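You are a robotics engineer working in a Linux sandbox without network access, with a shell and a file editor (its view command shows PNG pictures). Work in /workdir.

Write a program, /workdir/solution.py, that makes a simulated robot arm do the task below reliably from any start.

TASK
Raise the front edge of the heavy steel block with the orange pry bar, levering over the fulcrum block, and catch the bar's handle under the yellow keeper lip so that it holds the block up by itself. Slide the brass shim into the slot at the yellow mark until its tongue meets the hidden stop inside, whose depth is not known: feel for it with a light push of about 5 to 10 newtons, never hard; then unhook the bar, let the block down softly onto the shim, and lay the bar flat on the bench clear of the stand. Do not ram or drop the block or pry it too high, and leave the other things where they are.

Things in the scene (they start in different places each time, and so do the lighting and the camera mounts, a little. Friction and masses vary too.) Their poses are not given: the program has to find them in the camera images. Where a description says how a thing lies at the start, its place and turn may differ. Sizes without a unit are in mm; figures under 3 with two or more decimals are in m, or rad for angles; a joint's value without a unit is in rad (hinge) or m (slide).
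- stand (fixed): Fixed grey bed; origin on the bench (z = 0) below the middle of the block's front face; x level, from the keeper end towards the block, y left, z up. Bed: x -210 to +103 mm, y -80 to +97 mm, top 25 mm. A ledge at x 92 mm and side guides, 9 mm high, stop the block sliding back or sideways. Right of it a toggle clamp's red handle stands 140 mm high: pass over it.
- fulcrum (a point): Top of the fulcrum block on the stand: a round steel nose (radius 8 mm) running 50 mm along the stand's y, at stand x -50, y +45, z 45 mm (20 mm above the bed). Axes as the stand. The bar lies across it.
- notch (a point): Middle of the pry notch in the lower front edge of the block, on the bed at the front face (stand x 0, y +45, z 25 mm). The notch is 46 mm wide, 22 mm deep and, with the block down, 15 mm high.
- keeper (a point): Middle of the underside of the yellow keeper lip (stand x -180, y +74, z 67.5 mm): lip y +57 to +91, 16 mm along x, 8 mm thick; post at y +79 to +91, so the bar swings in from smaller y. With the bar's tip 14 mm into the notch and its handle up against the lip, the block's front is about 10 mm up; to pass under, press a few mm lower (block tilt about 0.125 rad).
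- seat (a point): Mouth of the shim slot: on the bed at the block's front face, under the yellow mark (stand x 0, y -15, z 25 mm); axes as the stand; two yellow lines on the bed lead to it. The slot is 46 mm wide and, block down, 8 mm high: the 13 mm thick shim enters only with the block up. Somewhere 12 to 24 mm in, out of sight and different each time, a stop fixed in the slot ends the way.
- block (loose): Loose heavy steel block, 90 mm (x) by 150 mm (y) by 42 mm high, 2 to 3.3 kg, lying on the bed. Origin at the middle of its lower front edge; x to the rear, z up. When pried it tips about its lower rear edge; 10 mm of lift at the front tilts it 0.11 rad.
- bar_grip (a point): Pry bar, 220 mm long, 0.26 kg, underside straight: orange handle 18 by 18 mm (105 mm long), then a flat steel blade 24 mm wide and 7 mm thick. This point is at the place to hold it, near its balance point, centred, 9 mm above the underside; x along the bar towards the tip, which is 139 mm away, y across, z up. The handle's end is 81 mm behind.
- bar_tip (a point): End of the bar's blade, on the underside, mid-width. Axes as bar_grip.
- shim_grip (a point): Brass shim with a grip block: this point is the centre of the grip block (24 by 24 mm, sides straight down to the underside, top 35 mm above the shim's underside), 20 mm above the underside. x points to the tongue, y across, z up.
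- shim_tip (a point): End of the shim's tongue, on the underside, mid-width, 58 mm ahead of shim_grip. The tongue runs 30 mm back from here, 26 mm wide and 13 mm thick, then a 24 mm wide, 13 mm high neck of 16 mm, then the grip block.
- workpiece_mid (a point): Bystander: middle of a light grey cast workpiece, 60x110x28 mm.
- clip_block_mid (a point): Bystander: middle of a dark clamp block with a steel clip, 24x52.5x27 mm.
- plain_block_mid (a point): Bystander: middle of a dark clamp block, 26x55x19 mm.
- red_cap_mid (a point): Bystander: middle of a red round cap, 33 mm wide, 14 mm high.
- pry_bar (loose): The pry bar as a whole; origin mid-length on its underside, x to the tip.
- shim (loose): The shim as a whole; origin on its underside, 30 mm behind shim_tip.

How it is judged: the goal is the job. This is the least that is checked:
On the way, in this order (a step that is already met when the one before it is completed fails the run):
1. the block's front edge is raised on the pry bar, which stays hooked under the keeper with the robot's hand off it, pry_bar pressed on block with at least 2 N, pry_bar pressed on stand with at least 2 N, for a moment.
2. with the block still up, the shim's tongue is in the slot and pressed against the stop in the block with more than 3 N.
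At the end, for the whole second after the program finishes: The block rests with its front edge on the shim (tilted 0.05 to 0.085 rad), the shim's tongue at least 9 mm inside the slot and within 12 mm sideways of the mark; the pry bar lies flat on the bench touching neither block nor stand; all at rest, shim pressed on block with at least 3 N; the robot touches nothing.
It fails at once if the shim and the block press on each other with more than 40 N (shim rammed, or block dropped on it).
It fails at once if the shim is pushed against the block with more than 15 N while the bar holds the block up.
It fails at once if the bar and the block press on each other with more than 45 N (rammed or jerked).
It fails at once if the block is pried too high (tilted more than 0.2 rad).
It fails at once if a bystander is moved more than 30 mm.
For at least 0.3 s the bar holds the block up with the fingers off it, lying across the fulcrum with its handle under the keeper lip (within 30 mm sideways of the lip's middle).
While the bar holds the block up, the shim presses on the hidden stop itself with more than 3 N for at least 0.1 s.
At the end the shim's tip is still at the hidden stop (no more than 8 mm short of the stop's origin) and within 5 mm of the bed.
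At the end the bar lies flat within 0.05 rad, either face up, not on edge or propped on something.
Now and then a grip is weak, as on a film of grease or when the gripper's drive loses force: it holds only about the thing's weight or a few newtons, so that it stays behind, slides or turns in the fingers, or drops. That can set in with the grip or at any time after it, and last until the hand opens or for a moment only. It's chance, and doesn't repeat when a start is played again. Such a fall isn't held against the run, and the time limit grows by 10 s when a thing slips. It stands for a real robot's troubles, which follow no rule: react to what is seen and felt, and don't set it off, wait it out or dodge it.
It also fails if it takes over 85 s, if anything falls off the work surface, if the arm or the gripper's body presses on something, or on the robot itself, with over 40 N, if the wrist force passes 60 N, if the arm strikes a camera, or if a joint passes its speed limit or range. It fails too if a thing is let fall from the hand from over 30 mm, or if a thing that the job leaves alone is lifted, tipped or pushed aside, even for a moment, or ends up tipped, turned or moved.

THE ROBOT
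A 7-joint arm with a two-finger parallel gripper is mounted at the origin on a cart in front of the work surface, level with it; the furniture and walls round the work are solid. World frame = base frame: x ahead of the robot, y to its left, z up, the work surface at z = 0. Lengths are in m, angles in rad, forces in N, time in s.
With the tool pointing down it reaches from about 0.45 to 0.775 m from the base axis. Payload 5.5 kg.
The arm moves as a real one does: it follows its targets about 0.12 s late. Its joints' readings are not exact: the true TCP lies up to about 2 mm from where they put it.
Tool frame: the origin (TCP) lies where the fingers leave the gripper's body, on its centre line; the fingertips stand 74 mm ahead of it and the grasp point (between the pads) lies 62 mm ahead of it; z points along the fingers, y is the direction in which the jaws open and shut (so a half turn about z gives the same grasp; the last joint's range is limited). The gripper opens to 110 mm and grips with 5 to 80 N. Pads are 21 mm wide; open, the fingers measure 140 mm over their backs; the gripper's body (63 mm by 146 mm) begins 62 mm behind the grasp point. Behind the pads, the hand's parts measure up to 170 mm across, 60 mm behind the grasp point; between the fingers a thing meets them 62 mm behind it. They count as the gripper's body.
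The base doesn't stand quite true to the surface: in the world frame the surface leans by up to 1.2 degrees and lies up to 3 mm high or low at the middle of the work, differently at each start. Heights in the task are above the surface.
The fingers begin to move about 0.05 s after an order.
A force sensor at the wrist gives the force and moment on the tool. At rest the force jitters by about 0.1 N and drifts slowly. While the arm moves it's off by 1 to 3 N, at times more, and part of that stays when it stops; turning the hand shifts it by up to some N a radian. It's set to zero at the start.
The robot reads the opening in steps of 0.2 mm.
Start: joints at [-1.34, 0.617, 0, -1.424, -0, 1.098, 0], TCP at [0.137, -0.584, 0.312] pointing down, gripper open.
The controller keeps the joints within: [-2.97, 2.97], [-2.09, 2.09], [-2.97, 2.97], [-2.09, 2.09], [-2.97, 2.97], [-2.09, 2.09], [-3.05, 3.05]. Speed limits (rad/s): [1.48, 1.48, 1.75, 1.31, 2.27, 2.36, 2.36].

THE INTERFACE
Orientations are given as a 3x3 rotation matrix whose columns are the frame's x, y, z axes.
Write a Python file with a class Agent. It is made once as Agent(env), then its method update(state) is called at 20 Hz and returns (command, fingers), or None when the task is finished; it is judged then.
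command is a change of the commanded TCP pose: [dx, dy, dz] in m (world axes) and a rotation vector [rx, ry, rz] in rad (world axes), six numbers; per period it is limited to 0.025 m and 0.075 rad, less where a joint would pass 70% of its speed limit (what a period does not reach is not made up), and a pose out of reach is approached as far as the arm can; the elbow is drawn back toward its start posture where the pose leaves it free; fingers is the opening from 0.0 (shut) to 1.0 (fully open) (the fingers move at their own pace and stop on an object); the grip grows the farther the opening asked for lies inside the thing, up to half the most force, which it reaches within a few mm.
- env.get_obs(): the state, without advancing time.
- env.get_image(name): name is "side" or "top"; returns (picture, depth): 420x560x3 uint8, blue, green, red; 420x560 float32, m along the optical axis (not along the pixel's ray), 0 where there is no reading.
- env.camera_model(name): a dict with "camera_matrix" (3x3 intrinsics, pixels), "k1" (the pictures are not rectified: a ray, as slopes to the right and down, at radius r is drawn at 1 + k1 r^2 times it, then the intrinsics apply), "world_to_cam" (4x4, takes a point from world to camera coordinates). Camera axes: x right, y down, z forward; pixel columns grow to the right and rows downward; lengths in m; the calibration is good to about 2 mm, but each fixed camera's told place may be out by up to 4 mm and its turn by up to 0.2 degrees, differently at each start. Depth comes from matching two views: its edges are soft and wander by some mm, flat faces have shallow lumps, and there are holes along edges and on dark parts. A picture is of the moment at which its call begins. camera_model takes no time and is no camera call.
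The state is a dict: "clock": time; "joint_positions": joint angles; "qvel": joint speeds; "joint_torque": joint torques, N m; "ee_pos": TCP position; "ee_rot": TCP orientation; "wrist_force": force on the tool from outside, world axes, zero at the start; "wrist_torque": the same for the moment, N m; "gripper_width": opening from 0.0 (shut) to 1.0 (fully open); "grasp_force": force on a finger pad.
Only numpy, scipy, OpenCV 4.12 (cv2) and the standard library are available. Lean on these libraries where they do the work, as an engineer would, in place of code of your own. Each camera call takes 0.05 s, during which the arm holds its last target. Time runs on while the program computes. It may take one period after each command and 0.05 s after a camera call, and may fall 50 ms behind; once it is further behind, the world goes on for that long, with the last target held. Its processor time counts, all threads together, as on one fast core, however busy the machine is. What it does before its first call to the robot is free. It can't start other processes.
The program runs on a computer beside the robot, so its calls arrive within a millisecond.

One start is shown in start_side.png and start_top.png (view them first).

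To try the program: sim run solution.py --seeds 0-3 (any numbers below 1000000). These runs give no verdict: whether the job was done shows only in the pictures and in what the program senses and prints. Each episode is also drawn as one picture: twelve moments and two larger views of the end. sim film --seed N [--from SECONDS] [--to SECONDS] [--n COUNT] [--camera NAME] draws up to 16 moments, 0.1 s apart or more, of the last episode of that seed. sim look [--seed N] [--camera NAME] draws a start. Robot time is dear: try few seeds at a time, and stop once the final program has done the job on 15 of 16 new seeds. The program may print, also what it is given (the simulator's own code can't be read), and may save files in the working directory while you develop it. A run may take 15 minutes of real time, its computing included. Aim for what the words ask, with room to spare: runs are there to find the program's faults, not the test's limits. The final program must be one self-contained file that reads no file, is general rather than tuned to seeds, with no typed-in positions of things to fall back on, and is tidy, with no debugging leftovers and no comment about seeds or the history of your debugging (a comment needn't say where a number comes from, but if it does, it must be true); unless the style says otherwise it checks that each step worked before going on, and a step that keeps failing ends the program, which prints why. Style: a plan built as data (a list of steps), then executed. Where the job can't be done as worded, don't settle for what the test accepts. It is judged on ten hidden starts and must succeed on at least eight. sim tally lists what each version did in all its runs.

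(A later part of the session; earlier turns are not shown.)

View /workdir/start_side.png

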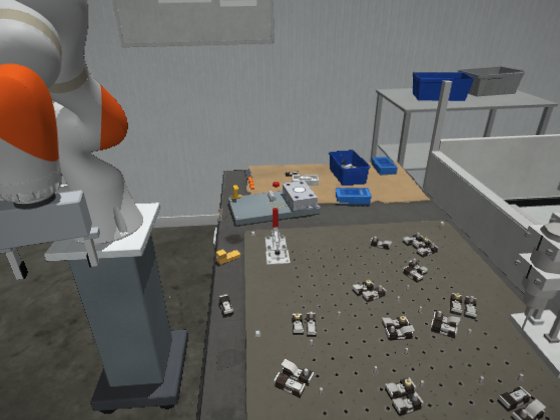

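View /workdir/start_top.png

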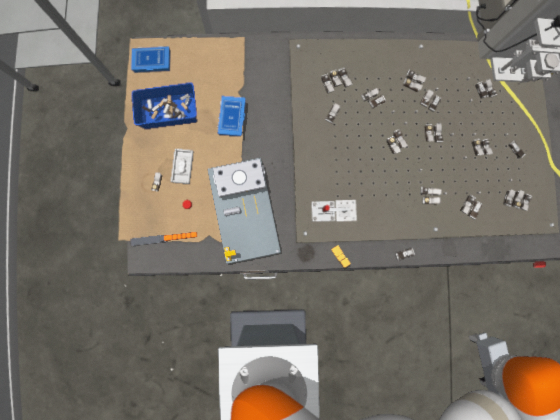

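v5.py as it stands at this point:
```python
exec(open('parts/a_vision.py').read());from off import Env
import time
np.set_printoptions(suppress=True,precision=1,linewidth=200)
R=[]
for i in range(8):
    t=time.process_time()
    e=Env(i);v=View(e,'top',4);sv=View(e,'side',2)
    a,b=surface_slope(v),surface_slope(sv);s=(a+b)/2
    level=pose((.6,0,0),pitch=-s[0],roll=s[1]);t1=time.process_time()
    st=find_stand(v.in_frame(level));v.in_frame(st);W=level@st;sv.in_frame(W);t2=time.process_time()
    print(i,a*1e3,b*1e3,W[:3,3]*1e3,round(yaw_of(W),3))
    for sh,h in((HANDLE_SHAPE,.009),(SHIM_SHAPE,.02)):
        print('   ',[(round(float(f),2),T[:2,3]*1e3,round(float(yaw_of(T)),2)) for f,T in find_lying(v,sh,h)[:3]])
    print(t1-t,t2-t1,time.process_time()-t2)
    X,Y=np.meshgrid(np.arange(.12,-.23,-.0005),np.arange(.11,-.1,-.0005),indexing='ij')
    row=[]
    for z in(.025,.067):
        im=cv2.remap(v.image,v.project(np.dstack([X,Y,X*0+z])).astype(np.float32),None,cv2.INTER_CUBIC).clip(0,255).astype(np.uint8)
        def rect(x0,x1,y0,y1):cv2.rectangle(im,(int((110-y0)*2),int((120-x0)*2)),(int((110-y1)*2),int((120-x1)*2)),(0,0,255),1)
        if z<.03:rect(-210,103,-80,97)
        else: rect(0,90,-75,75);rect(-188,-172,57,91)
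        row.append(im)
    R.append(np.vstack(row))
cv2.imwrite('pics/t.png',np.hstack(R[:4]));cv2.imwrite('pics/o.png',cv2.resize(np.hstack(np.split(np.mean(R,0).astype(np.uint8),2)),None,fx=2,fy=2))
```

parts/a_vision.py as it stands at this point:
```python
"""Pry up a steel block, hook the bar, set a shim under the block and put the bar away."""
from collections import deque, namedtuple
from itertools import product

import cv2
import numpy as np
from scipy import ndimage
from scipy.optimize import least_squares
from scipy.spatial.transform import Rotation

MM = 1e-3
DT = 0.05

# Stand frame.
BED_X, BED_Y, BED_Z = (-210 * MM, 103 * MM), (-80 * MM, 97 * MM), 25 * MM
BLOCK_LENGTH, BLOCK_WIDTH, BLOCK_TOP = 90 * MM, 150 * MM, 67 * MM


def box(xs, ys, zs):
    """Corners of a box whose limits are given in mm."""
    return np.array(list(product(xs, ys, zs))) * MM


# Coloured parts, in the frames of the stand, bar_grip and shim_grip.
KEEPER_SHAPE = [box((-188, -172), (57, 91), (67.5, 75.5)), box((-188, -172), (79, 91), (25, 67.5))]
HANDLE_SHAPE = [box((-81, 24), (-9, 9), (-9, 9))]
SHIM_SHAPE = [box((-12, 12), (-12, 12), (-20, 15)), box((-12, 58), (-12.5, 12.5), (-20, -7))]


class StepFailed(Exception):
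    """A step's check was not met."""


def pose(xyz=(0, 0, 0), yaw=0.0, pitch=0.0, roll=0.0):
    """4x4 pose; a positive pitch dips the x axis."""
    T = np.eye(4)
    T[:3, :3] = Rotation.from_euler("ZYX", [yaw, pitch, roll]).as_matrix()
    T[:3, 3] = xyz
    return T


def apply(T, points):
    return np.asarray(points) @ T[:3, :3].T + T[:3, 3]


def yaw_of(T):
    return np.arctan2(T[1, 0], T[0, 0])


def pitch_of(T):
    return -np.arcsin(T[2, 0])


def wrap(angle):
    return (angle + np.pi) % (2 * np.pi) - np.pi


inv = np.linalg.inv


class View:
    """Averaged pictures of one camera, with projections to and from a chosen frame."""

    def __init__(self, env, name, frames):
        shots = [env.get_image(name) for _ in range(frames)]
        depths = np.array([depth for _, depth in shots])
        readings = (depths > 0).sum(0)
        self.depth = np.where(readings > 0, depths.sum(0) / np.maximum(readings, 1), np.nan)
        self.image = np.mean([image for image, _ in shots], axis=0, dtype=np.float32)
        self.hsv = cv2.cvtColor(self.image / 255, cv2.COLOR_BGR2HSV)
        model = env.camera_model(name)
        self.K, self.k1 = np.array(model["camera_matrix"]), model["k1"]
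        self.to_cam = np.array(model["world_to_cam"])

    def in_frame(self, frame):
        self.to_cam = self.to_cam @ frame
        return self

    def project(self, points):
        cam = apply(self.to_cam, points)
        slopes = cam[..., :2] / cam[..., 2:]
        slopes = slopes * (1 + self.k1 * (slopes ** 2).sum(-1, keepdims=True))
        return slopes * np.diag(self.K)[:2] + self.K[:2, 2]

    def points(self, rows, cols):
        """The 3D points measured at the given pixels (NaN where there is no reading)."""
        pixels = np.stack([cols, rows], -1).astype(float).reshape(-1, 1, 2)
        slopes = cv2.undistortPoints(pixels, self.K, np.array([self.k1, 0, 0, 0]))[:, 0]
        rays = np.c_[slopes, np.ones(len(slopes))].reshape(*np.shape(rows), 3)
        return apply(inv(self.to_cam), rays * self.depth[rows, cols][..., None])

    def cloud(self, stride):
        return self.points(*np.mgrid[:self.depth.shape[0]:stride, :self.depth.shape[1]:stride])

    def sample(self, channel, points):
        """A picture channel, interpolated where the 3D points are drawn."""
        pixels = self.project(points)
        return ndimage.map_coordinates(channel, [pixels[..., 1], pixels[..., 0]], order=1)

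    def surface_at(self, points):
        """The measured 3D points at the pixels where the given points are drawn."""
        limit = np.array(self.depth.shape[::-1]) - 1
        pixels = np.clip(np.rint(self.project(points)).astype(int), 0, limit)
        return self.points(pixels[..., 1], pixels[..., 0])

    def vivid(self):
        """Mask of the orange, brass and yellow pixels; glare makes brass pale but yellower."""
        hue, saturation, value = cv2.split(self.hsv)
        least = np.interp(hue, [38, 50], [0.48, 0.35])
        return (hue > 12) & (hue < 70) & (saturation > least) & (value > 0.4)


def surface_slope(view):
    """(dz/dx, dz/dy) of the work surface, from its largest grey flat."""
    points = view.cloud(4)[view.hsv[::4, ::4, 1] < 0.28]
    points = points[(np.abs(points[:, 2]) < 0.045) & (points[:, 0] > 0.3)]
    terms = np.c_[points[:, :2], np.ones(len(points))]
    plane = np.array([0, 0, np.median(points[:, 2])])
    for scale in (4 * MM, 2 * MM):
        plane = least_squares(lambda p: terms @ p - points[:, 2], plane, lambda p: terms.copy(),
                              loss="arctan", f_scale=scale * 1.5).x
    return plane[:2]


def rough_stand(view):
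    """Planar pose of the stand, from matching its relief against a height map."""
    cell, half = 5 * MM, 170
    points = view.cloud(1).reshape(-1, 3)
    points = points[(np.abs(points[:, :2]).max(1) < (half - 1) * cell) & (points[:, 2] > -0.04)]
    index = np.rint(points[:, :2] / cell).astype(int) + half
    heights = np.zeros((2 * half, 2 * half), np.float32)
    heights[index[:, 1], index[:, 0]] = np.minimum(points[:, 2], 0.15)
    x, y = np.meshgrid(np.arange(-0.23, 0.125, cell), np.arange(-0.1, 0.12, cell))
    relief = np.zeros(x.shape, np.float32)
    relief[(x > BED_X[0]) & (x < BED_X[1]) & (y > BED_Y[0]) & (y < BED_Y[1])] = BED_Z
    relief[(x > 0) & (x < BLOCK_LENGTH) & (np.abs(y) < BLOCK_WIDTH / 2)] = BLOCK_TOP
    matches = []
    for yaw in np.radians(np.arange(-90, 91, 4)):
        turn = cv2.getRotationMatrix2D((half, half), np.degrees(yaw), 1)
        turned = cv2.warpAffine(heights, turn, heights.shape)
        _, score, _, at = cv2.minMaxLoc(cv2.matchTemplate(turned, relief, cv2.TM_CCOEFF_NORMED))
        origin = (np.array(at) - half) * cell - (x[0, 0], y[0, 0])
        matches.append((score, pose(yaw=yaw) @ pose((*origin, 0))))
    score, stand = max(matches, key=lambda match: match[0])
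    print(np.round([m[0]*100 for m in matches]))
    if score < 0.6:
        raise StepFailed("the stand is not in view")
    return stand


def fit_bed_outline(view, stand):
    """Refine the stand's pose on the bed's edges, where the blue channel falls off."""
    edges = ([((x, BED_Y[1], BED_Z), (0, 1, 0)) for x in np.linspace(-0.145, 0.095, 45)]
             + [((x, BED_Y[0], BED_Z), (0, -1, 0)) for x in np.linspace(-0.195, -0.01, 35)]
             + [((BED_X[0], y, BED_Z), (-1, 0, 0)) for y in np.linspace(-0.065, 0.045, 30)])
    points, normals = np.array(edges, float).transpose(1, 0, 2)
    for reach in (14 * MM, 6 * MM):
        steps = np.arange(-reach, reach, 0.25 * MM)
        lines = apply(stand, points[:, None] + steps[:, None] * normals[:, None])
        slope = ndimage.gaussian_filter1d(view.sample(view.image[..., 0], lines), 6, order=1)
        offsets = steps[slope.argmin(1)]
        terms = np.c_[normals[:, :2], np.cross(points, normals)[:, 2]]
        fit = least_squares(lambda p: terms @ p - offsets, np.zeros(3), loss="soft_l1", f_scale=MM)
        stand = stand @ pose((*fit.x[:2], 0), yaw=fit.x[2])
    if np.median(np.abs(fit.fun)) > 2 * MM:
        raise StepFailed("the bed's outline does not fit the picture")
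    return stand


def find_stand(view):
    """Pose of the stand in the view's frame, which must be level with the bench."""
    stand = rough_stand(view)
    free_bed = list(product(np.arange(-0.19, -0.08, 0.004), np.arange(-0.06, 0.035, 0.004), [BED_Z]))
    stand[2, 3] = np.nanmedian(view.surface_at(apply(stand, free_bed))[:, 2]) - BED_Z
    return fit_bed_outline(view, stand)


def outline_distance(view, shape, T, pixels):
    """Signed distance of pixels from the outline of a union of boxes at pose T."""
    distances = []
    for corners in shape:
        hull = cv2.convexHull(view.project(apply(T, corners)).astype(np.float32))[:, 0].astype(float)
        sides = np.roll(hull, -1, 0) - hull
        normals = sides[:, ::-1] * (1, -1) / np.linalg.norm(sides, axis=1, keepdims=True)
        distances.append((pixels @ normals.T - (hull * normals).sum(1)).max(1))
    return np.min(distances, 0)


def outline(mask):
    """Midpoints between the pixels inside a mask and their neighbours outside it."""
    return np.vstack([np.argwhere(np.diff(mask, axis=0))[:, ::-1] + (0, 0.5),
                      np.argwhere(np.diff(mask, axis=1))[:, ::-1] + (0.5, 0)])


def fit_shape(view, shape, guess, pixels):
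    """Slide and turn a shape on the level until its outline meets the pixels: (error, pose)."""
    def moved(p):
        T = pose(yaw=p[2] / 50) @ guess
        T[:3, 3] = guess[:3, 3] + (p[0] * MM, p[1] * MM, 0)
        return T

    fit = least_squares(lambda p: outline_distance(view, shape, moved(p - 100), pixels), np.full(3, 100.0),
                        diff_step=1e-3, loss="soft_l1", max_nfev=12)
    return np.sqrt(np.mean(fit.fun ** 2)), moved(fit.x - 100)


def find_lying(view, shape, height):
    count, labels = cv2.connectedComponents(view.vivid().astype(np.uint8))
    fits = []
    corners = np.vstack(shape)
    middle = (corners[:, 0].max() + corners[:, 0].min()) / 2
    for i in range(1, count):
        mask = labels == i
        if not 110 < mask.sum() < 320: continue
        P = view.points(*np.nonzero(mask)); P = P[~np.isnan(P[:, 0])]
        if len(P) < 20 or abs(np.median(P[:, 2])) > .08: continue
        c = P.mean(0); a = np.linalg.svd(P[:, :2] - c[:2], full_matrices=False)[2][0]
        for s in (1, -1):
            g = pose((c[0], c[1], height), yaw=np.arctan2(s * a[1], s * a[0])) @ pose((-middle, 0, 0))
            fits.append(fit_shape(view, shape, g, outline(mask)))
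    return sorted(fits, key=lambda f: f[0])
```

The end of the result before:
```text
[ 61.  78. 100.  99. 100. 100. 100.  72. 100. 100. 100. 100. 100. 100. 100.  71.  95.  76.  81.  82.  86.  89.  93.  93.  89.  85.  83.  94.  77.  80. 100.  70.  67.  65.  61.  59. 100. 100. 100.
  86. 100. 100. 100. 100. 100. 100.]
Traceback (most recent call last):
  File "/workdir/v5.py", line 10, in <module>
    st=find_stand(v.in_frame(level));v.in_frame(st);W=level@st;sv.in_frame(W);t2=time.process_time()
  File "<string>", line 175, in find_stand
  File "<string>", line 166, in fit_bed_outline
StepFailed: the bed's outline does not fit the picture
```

```bash
cd /workdir; python3 - <<'E'
s=open('parts/a_vision.py').read()
s=s.replace("_, score, _, at = cv2.minMaxLoc(cv2.matchTemplate(turned, relief, cv2.TM_CCOEFF_NORMED))","""squares = cv2.matchTemplate(turned, relief, cv2.TM_SQDIFF) / relief.size
        means = cv2.matchTemplate(turned, np.ones_like(relief), cv2.TM_CCORR) / relief.size
        variance, _, at, _ = cv2.minMaxLoc(squares - (means - relief.mean()) ** 2)""")
s=s.replace("matches.append((score","matches.append((np.sqrt(variance)").replace("score, stand = max(matches","error, stand = min(matches").replace("m[0]*100","m[0]*1000").replace("if score < 0.6:","if error > 15 * MM:")
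open('parts/a_vision.py','w').write(s)
E
python3 v5.py && sed -i '/print(np.round(\[m/d' parts/a_vision.py
```

View /workdir/pics/t.png

View /workdir/pics/o.png

```text
[18. 18. 18. 18. 18. 18. 18. 18. 18. 18. 19. 19. 18. 18. 17. 17. 16. 15. 14. 13. 12. 10.  8.  8. 10. 12. 13. 14. 15. 16. 16. 17. 18. 18. 19. 20. 19. 19. 19. 18. 18. 18. 18. 18. 18. 18.]
0 [-0.5  9.9] [-3.8  9.6] [621.   24.6   5.3] -0.004
    [(0.29, array([-168.6,  175.8]), -1.7), (0.29, array([-161.4,  232.3]), 1.44), (0.98, array([-129.9, -358.9]), -0.23)]
    [(0.55, array([-153.1, -352.5]), 2.96), (0.55, array([-197. , -341.9]), -0.28), (2.49, array([-163.7,  224.1]), -1.63)]
0.048167260000000045 0.2644366319999999 0.08486497700000006
[18. 18. 18. 18. 18. 18. 18. 18. 18. 18. 18. 18. 18. 18. 18. 18. 18. 18. 17. 17. 16. 15. 14. 13. 11. 10.  8.  8. 10. 12. 13. 14. 15. 16. 17. 17. 18. 18. 18. 18. 18. 18. 18. 18. 18. 18.]
1 [-16.8  -0.1] [-15.9  -3.9] [625.1  71.8  -0.3] 0.277
    [(0.36, array([-141.3,  219.8]), 1.4), (0.36, array([-151.1,  163.7]), -1.74), (1.15, array([-304. , -195.1]), 2.87)]
    [(0.27, array([-237.2, -212.7]), 2.9), (0.37, array([-280.9, -200.6]), -0.3), (2.57, array([-143.2,  212.9]), -1.71)]
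0.04415380499999988 0.24527347700000002 0.052792719000000154
[19. 18. 18. 18. 18. 18. 18. 18. 18. 18. 19. 19. 19. 18. 17. 16. 16. 15. 14. 13. 12. 10.  9.  8. 10. 12. 13. 14. 15. 16. 17. 17. 18. 19. 19. 19. 19. 19. 18. 18. 18. 18. 17. 17. 17. 17.]
2 [ 4.9 15.7] [ 5.8 15.6] [618.2  35.5   1.9] 0.021
    [(0.29, array([-186.2,  191. ]), -2.07), (0.29, array([-159. ,  241.1]), 1.07), (0.98, array([-233.6, -352.7]), 3.02)]
    [(0.46, array([-210.7, -354.8]), -0.15), (0.52, array([-165.4, -359.5]), 3.08), (2.53, array([-163.4,  235.7]), -2.0)]
0.03643813699999998 0.24720969000000026 0.056514111999999894
[19. 19. 19. 19. 19. 19. 19. 19. 19. 19. 19. 19. 18. 18. 18. 18. 17. 17. 16. 15. 14. 13. 12. 11.  9.  8.  9. 12. 13. 14. 15. 16. 16. 17. 18. 18. 19. 18. 17. 17. 17. 17. 17. 17. 17. 17.]
3 [17.6  2.1] [20.7 -0.1] [605.2  27.9  -7.6] 0.171
    [(0.33, array([-90.9, 169.6]), -1.74), (0.33, array([-81.4, 225.7]), 1.4), (0.98, array([-169.6, -225.6]), 0.32)]
    [(0.43, array([-191.4, -231.8]), -2.79), (0.44, array([-233.4, -246.2]), 0.3), (2.55, array([-83.1, 218.5]), -1.74)]
0.03284301799999989 0.24927726499999991 0.05030738700000015
[18. 18. 18. 18. 18. 18. 18. 18. 18. 18. 19. 19. 19. 18. 17. 16. 15. 14. 14. 12. 11. 10.  8.  8. 10. 12. 14. 15. 16. 17. 18. 18. 19. 19. 19. 19. 19. 19. 19. 19. 18. 18. 17. 17. 17. 17.]
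4 [-13.6  -4.1] [-12.5  -2.8] [644.2  46.   -4.5] 0.016
    [(0.26, array([-159.1,  183.2]), -1.34), (0.26, array([-172.3,  238.6]), 1.8), (0.89, array([-207.3, -245.9]), -0.05)]
    [(0.37, array([-242.3, -243.2]), -0.08), (0.41, array([-197. , -245.8]), 3.11), (2.38, array([-169. ,  231.5]), -1.42)]
0.031227969999999772 0.24581173300000003 0.050989547999999996
[18. 18. 18. 18. 18. 18. 18. 18. 18. 19. 18. 18. 18. 18. 18. 17. 16. 15. 15. 14. 13. 12. 10.  8.  7.  9. 12. 13. 14. 15. 16. 17. 18. 18. 19. 19. 19. 19. 19. 18. 18. 18. 17. 17. 17. 17.]
5 [-1.  16.4] [ 0.6 16.1] [641.6  58.5   8.9] 0.07
    [(0.3, array([-162.5,  152.6]), -1.9), (0.3, array([-143.8,  206.4]), 1.24), (1.21, array([-232.7, -221.8]), -2.82)]
    [(0.32, array([-242.6, -224.5]), 0.3), (0.33, array([-199.7, -210.5]), -2.81), (2.41, array([-147.2,  202. ]), -1.82)]
0.03732752900000014 0.2594181 0.04934513699999998
[18. 18. 18. 19. 19. 19. 19. 19. 19. 19. 19. 19. 19. 19. 19. 18. 17. 16. 16. 15. 14. 12. 11.  9.  8.  9. 11. 12. 13. 14. 15. 16. 17. 17. 18. 19. 20. 19. 19. 19. 18. 18. 18. 18. 18. 18.]
6 [-13.5   1.7] [-10.9   1.5] [629.6  34.7   6.7] 0.105
    [(0.3, array([-124.9,  182.3]), -1.7), (0.3, array([-117.8,  238.9]), 1.45), (1.08, array([-174.6, -179.3]), 0.23)]
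    [(0.32, array([-197.1, -184.3]), -2.91), (0.38, array([-241. , -194.1]), 0.2), (2.28, array([-116.1,  232.6]), -1.81)]
0.03397879399999981 0.25463882300000007 0.04910786700000003
[19. 19. 18. 18. 18. 18. 18. 18. 18. 18. 19. 18. 18. 18. 18. 17. 17. 16. 15. 14. 13. 12. 10.  8.  8. 10. 12. 13. 14. 15. 16. 17. 18. 18. 19. 19. 19. 19. 18. 18. 18. 17. 17. 17. 17. 17.]
7 [13.1 18. ] [ 7.7 12.9] [634.5  65.3   0.8] 0.065
    [(0.27, array([-178.9,  192.4]), -1.54), (0.27, array([-180.8,  249.4]), 1.6), (1.09, array([-263.8, -313.4]), -3.1)]
    [(0.42, array([-242. , -311.9]), 0.01), (0.45, array([-196.7, -309.6]), -3.06), (2.44, array([-181.9,  242.6]), -1.47)]
0.038891508999999935 0.2530958430000001 0.05689189200000033
```

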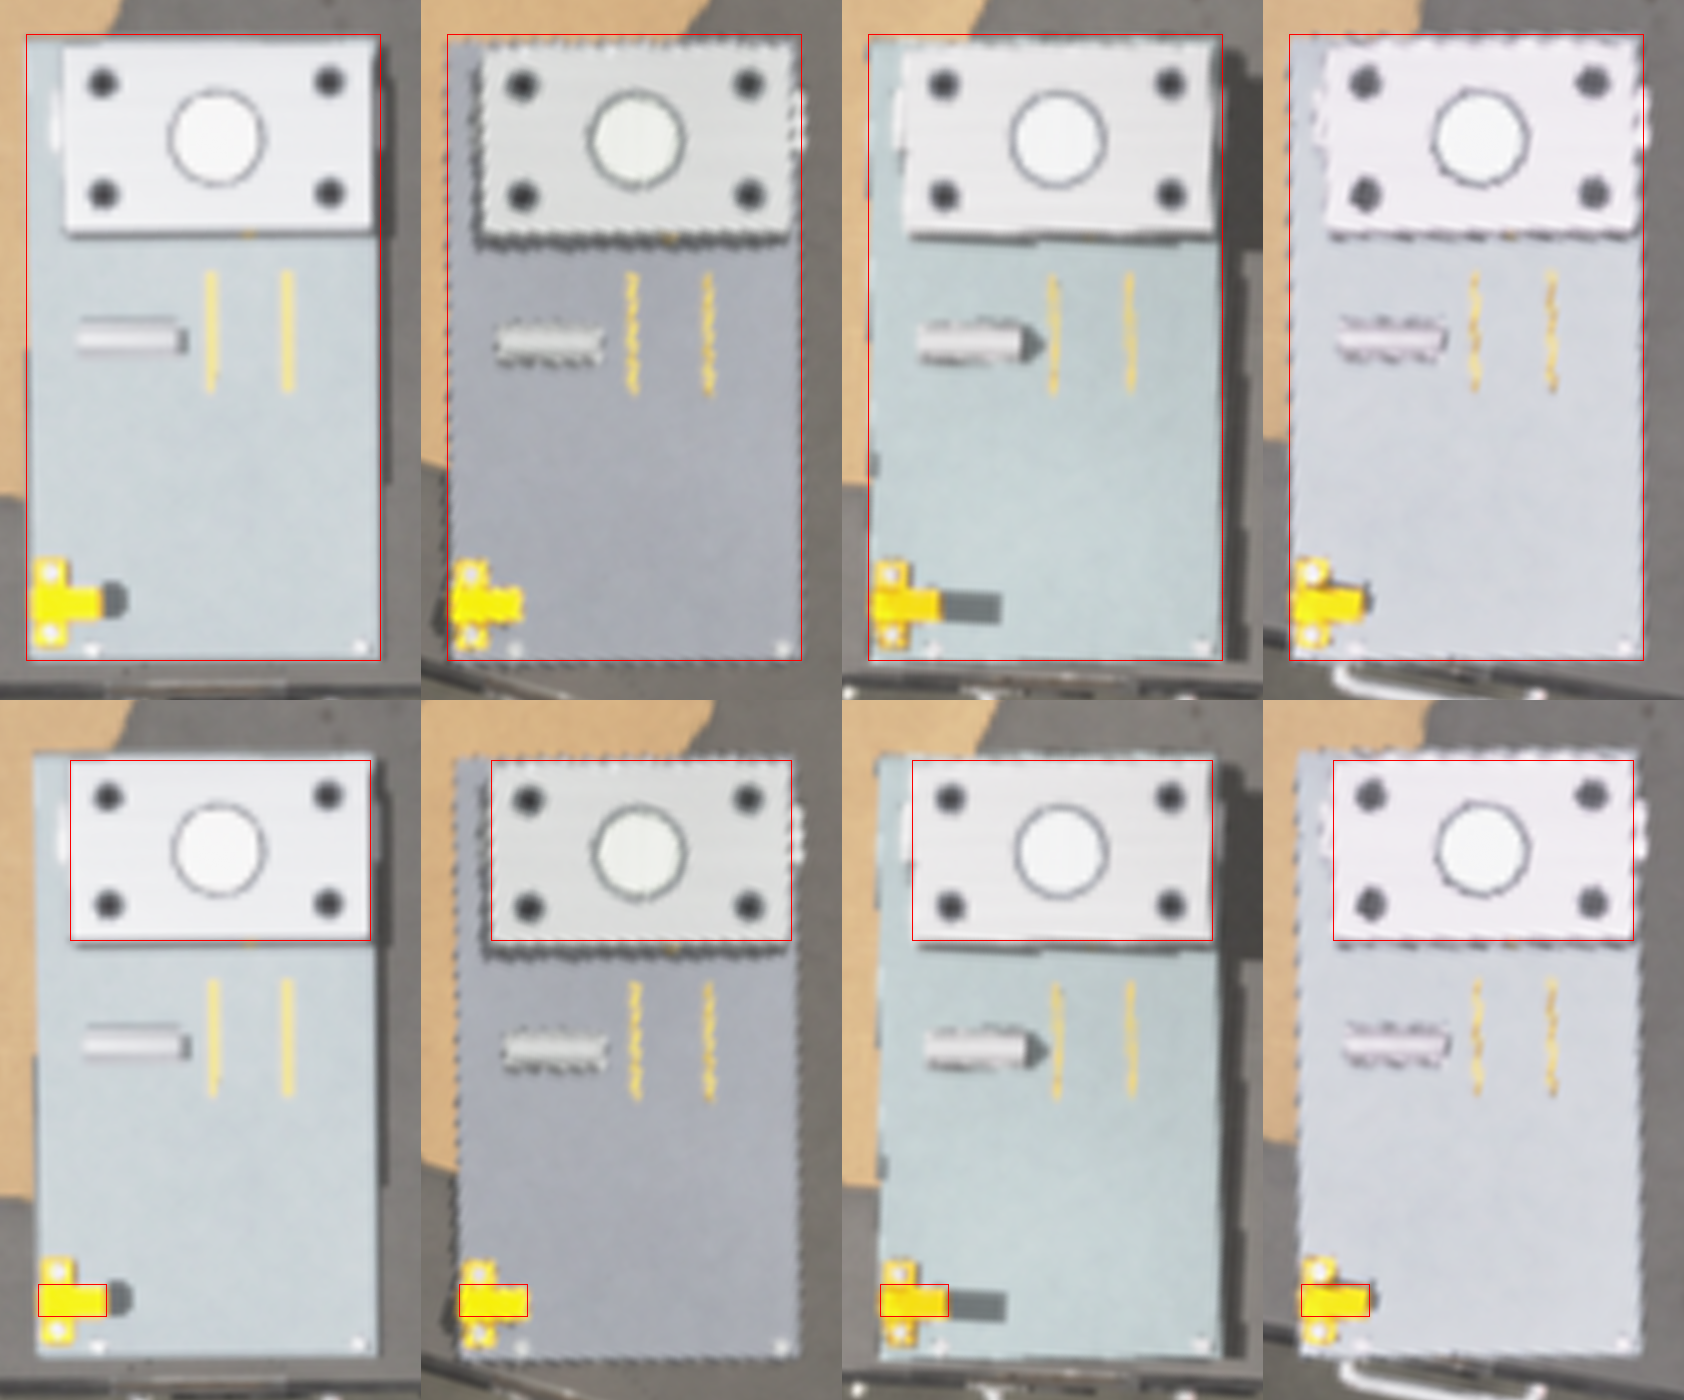

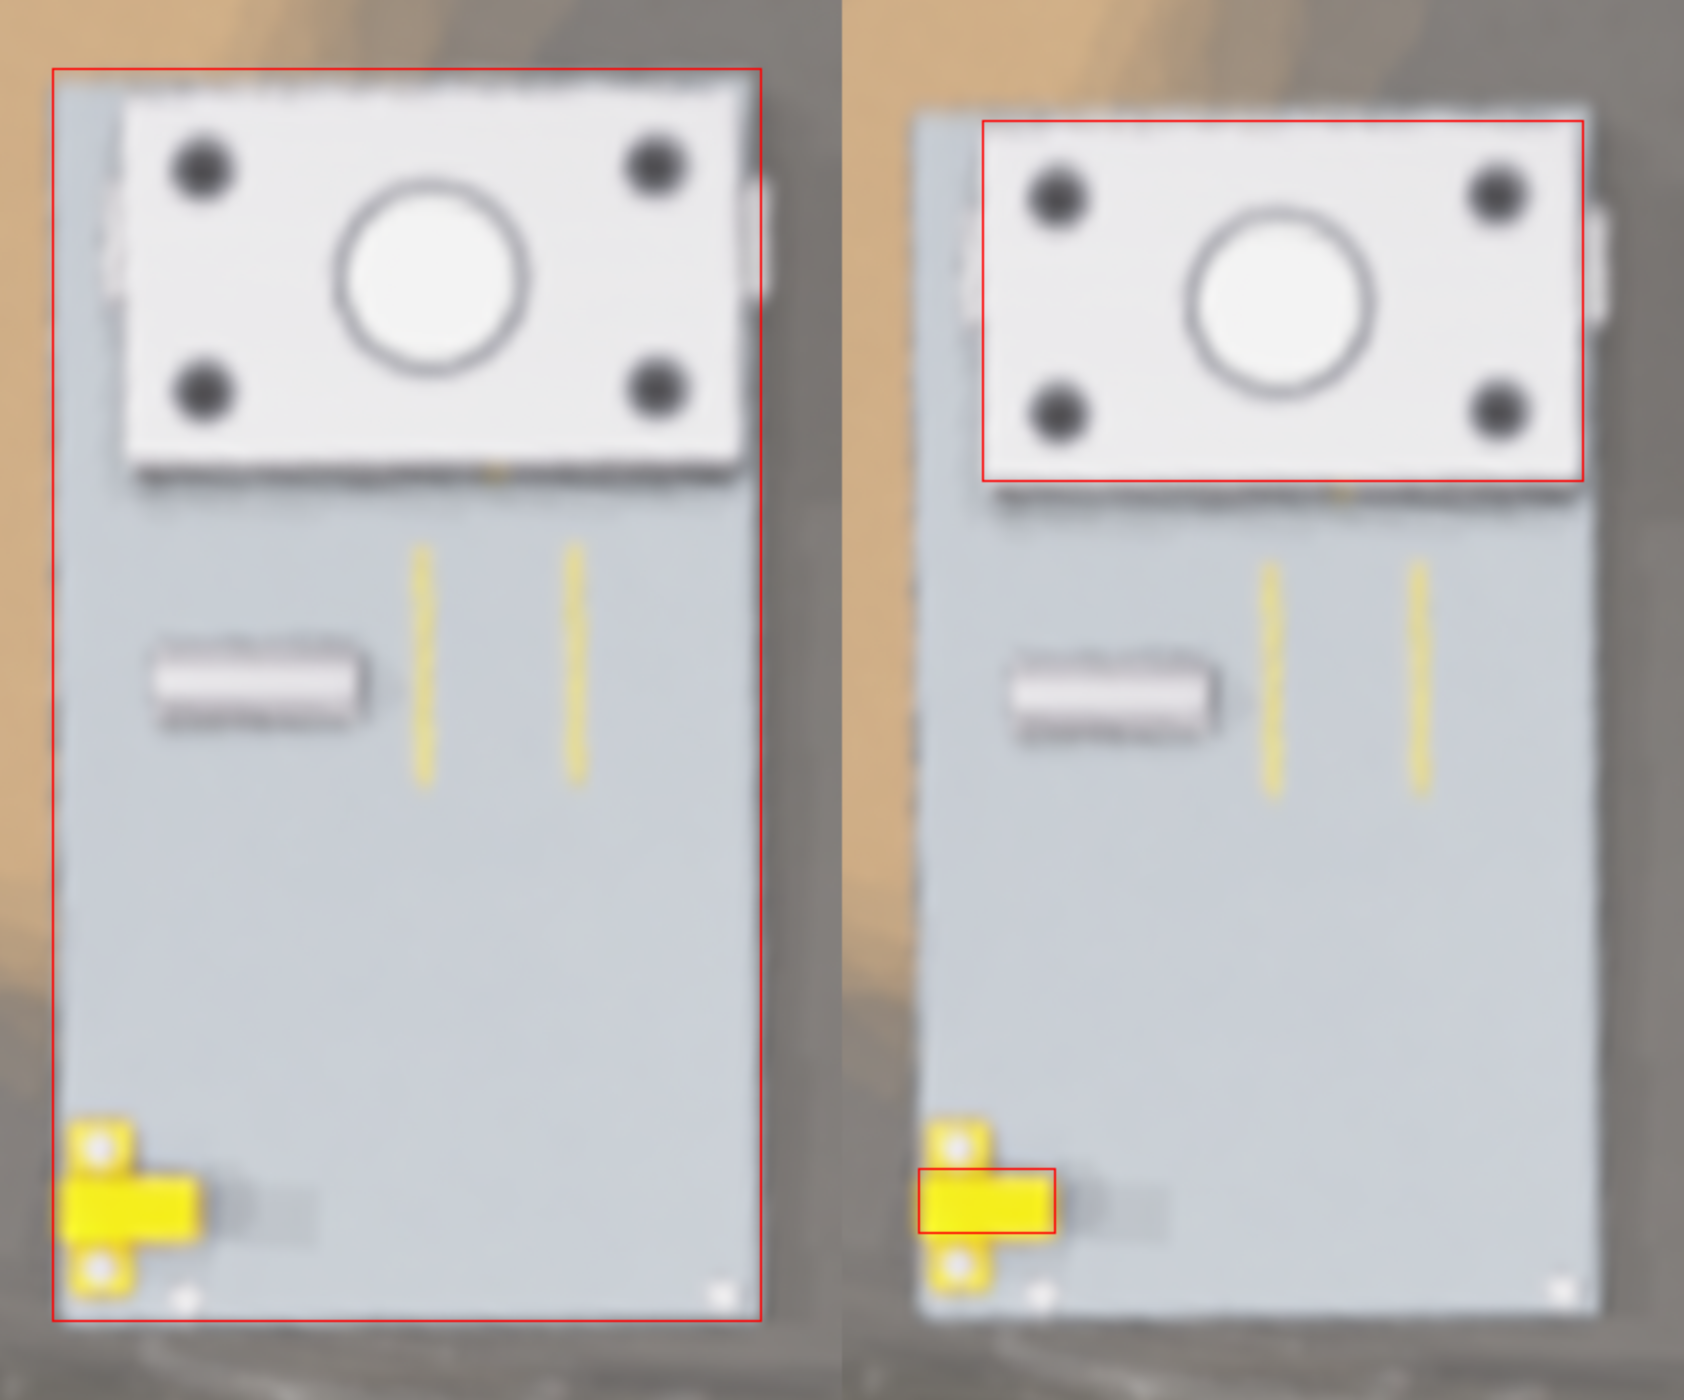

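```bash
cd /workdir; cat > parts/x1.py <<'E'
import pickle
TCP_TO_HAND = pose((0,0,.062),pitch=np.pi)
class Agent:
    def __init__(s,env):
        s.env=env;s.g=s.run();s.log=[];s.pics={};s.tag='';s.open=1.0;s.cmd=None
    def update(s,st):
        s.st=st
        if s.cmd is None: s.cmd=s.meas()
        old=s.cmd
        try: next(s.g)
        except StopIteration:
            pickle.dump((s.log,s.pics,s.S),open('/workdir/data/x1.pkl','wb'));return None
        s.log.append((s.tag,dict(st),s.cmd.copy(),s.meas()))
        a,b=old@inv(TCP_TO_HAND),s.cmd@inv(TCP_TO_HAND)
        return np.r_[b[:3,3]-a[:3,3],Rotation.from_matrix(b[:3,:3]@a[:3,:3].T).as_rotvec()],s.open
    def meas(s):
        T=np.eye(4);T[:3,:3]=s.st['ee_rot'];T[:3,3]=s.st['ee_pos'];return T@TCP_TO_HAND
    def wait(s,t):
        for i in range(round(t/DT)):yield
    def move(s,T,dur,arc=False):
        A,B=s.cmd,s.S@T;rv=Rotation.from_matrix(B[:3,:3]@A[:3,:3].T).as_rotvec();n=round(dur/DT)
        for i in range(1,n+1):
            u=(1-np.cos(np.pi*i/n))/2;C=np.eye(4);C[:3,:3]=Rotation.from_rotvec(rv*u).as_matrix()@A[:3,:3];C[:3,3]=A[:3,3]*(1-u)+B[:3,3]*u
            if arc:
                r=np.hypot(*A[:2,3])*(1-u)+np.hypot(*B[:2,3])*u;p=np.arctan2(A[1,3],A[0,3])*(1-u)+np.arctan2(B[1,3],B[0,3])*u;C[:2,3]=r*np.cos(p),r*np.sin(p)
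            s.cmd=C;yield
    def probe(s,d,v,dist,thr):
        d=s.S[:3,:3]@d;f0=s.st['wrist_force'].copy()
        for i in range(int(dist/v/DT)):
            s.cmd=s.cmd.copy();s.cmd[:3,3]+=d*v*DT;yield
            if -(s.st['wrist_force']-f0)@d>thr:break
        yield from s.wait(.5)
    def here(s): return inv(s.S)@s.meas()
    def snap(s,n):
        s.pics[n]={c:[s.env.get_image(c)] for c in('top','side')}|{c+'_m':s.env.camera_model(c) for c in('top','side')}
    def run(s):
        e=s.env;v=View(e,'top',4);sv=View(e,'side',2)
        sl=(surface_slope(v)+surface_slope(sv))/2
        level=pose((.6,0,0),pitch=-sl[0],roll=sl[1])
        st=find_stand(v.in_frame(level));v.in_frame(st);st[2,3]*=.3;s.S=level@st
        bar=max([T for f,T in find_lying(v,HANDLE_SHAPE,.009)[:2]],key=lambda T:T[1,3])
        up=lambda z:pose((0,0,z))
        s.tag='go';s.open=.42
        yield from s.move(up(.2)@bar,3.4,True);yield from s.wait(.5)
        s.tag='down';yield from s.move(up(.014)@bar,1.2);yield from s.wait(.5)
        s.tag='touch';yield from s.probe((0,0,-1),.008,.02,4)
        z=s.here()[2,3];print('bench',z-.012)
        s.S=s.S@up(z-.012)
        s.tag='grip';yield from s.move(up(.005)@bar,.3);s.open=0;yield from s.wait(1.2)
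        s.snap('gripped')
        s.tag='lift';yield from s.move(up(.1)@bar,1);yield from s.wait(.5);s.snap('lifted')
        s.tag='carry';T=pose((-.139-.02,.035,.109));yield from s.move(T,2);yield from s.wait(.5);s.snap('over')
        s.tag='lower';T[2,3]=.059+.007;yield from s.move(T,.7);yield from s.wait(.5);s.snap('low')
        s.tag='fulcrum';yield from s.probe((0,0,-1),.005,.012,3);h=s.here();print('fulcrum',h[2,3]-.059)
        T[2,3]=h[2,3]+.004;yield from s.move(T,.4);yield from s.wait(.4)
        s.tag='face';yield from s.probe((1,0,0),.01,.03,4);h=s.here();print('face',h[0,3]+.139)
        s.tag='back';yield from s.move(T,.5);T[2,3]=.109;yield from s.move(T,.6)
        yield from s.move(T@pose(pitch=.28),.8);yield from s.wait(.4);s.snap('tilt')
E
cat parts/a_vision.py parts/x1.py > x1.py; sim run x1.py --seeds 0
cat > lg.py <<'E'
exec(open('parts/a_vision.py').read());import pickle,sys
np.set_printoptions(suppress=True,precision=2,linewidth=220,floatmode='fixed',sign=' ')
log,pics,S=pickle.load(open('data/x1.pkl','rb'));R=S[:3,:3].T
for i,(tag,st,c,m) in enumerate(log):
    if tag in('go','down','carry','lift','back','lower') and i%5:continue
    print('%-7s %5.2f'%(tag,st['clock']),(inv(S)@m)[:3,3]*1e3,R@(c-m)[:3,3]*1e3,R@st['wrist_force'],R@st['wrist_torque']*10,'%.1f %.1f'%(st['gripper_width']*110,st['grasp_force']))
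cv2.imwrite('pics/t.png',np.vstack([np.hstack([cv2.resize(p['top'][0][0][130:300,70:320],None,fx=2,fy=2,interpolation=cv2.INTER_CUBIC),cv2.resize(p['side'][0][0][145:230,190:340],None,fx=4,fy=4,interpolation=cv2.INTER_CUBIC)]) for p in pics.values()]))
E
python3 lg.py
```

View /workdir/pics/t.png

```text
seed 0: stopped at 7.79 s: the force at the wrist passed 60 N (7.79 s, 0.32 s of it while the program computed)
  peaks (forces smoothed over 0.04 s; joint_speed as a share of its limit): {'wrist_N': 60.31, 'joint_speed': 0.44}
seed 0 drawn, picture: /workdir/pics/film_9_0.png
1 run
Traceback (most recent call last):
  File "/workdir/lg.py", line 3, in <module>
    log,pics,S=pickle.load(open('data/x1.pkl','rb'));R=S[:3,:3].T
                           ~~~~^^^^^^^^^^^^^^^^^^^^
FileNotFoundError: [Errno 2] No such file or directory: 'data/x1.pkl'
```

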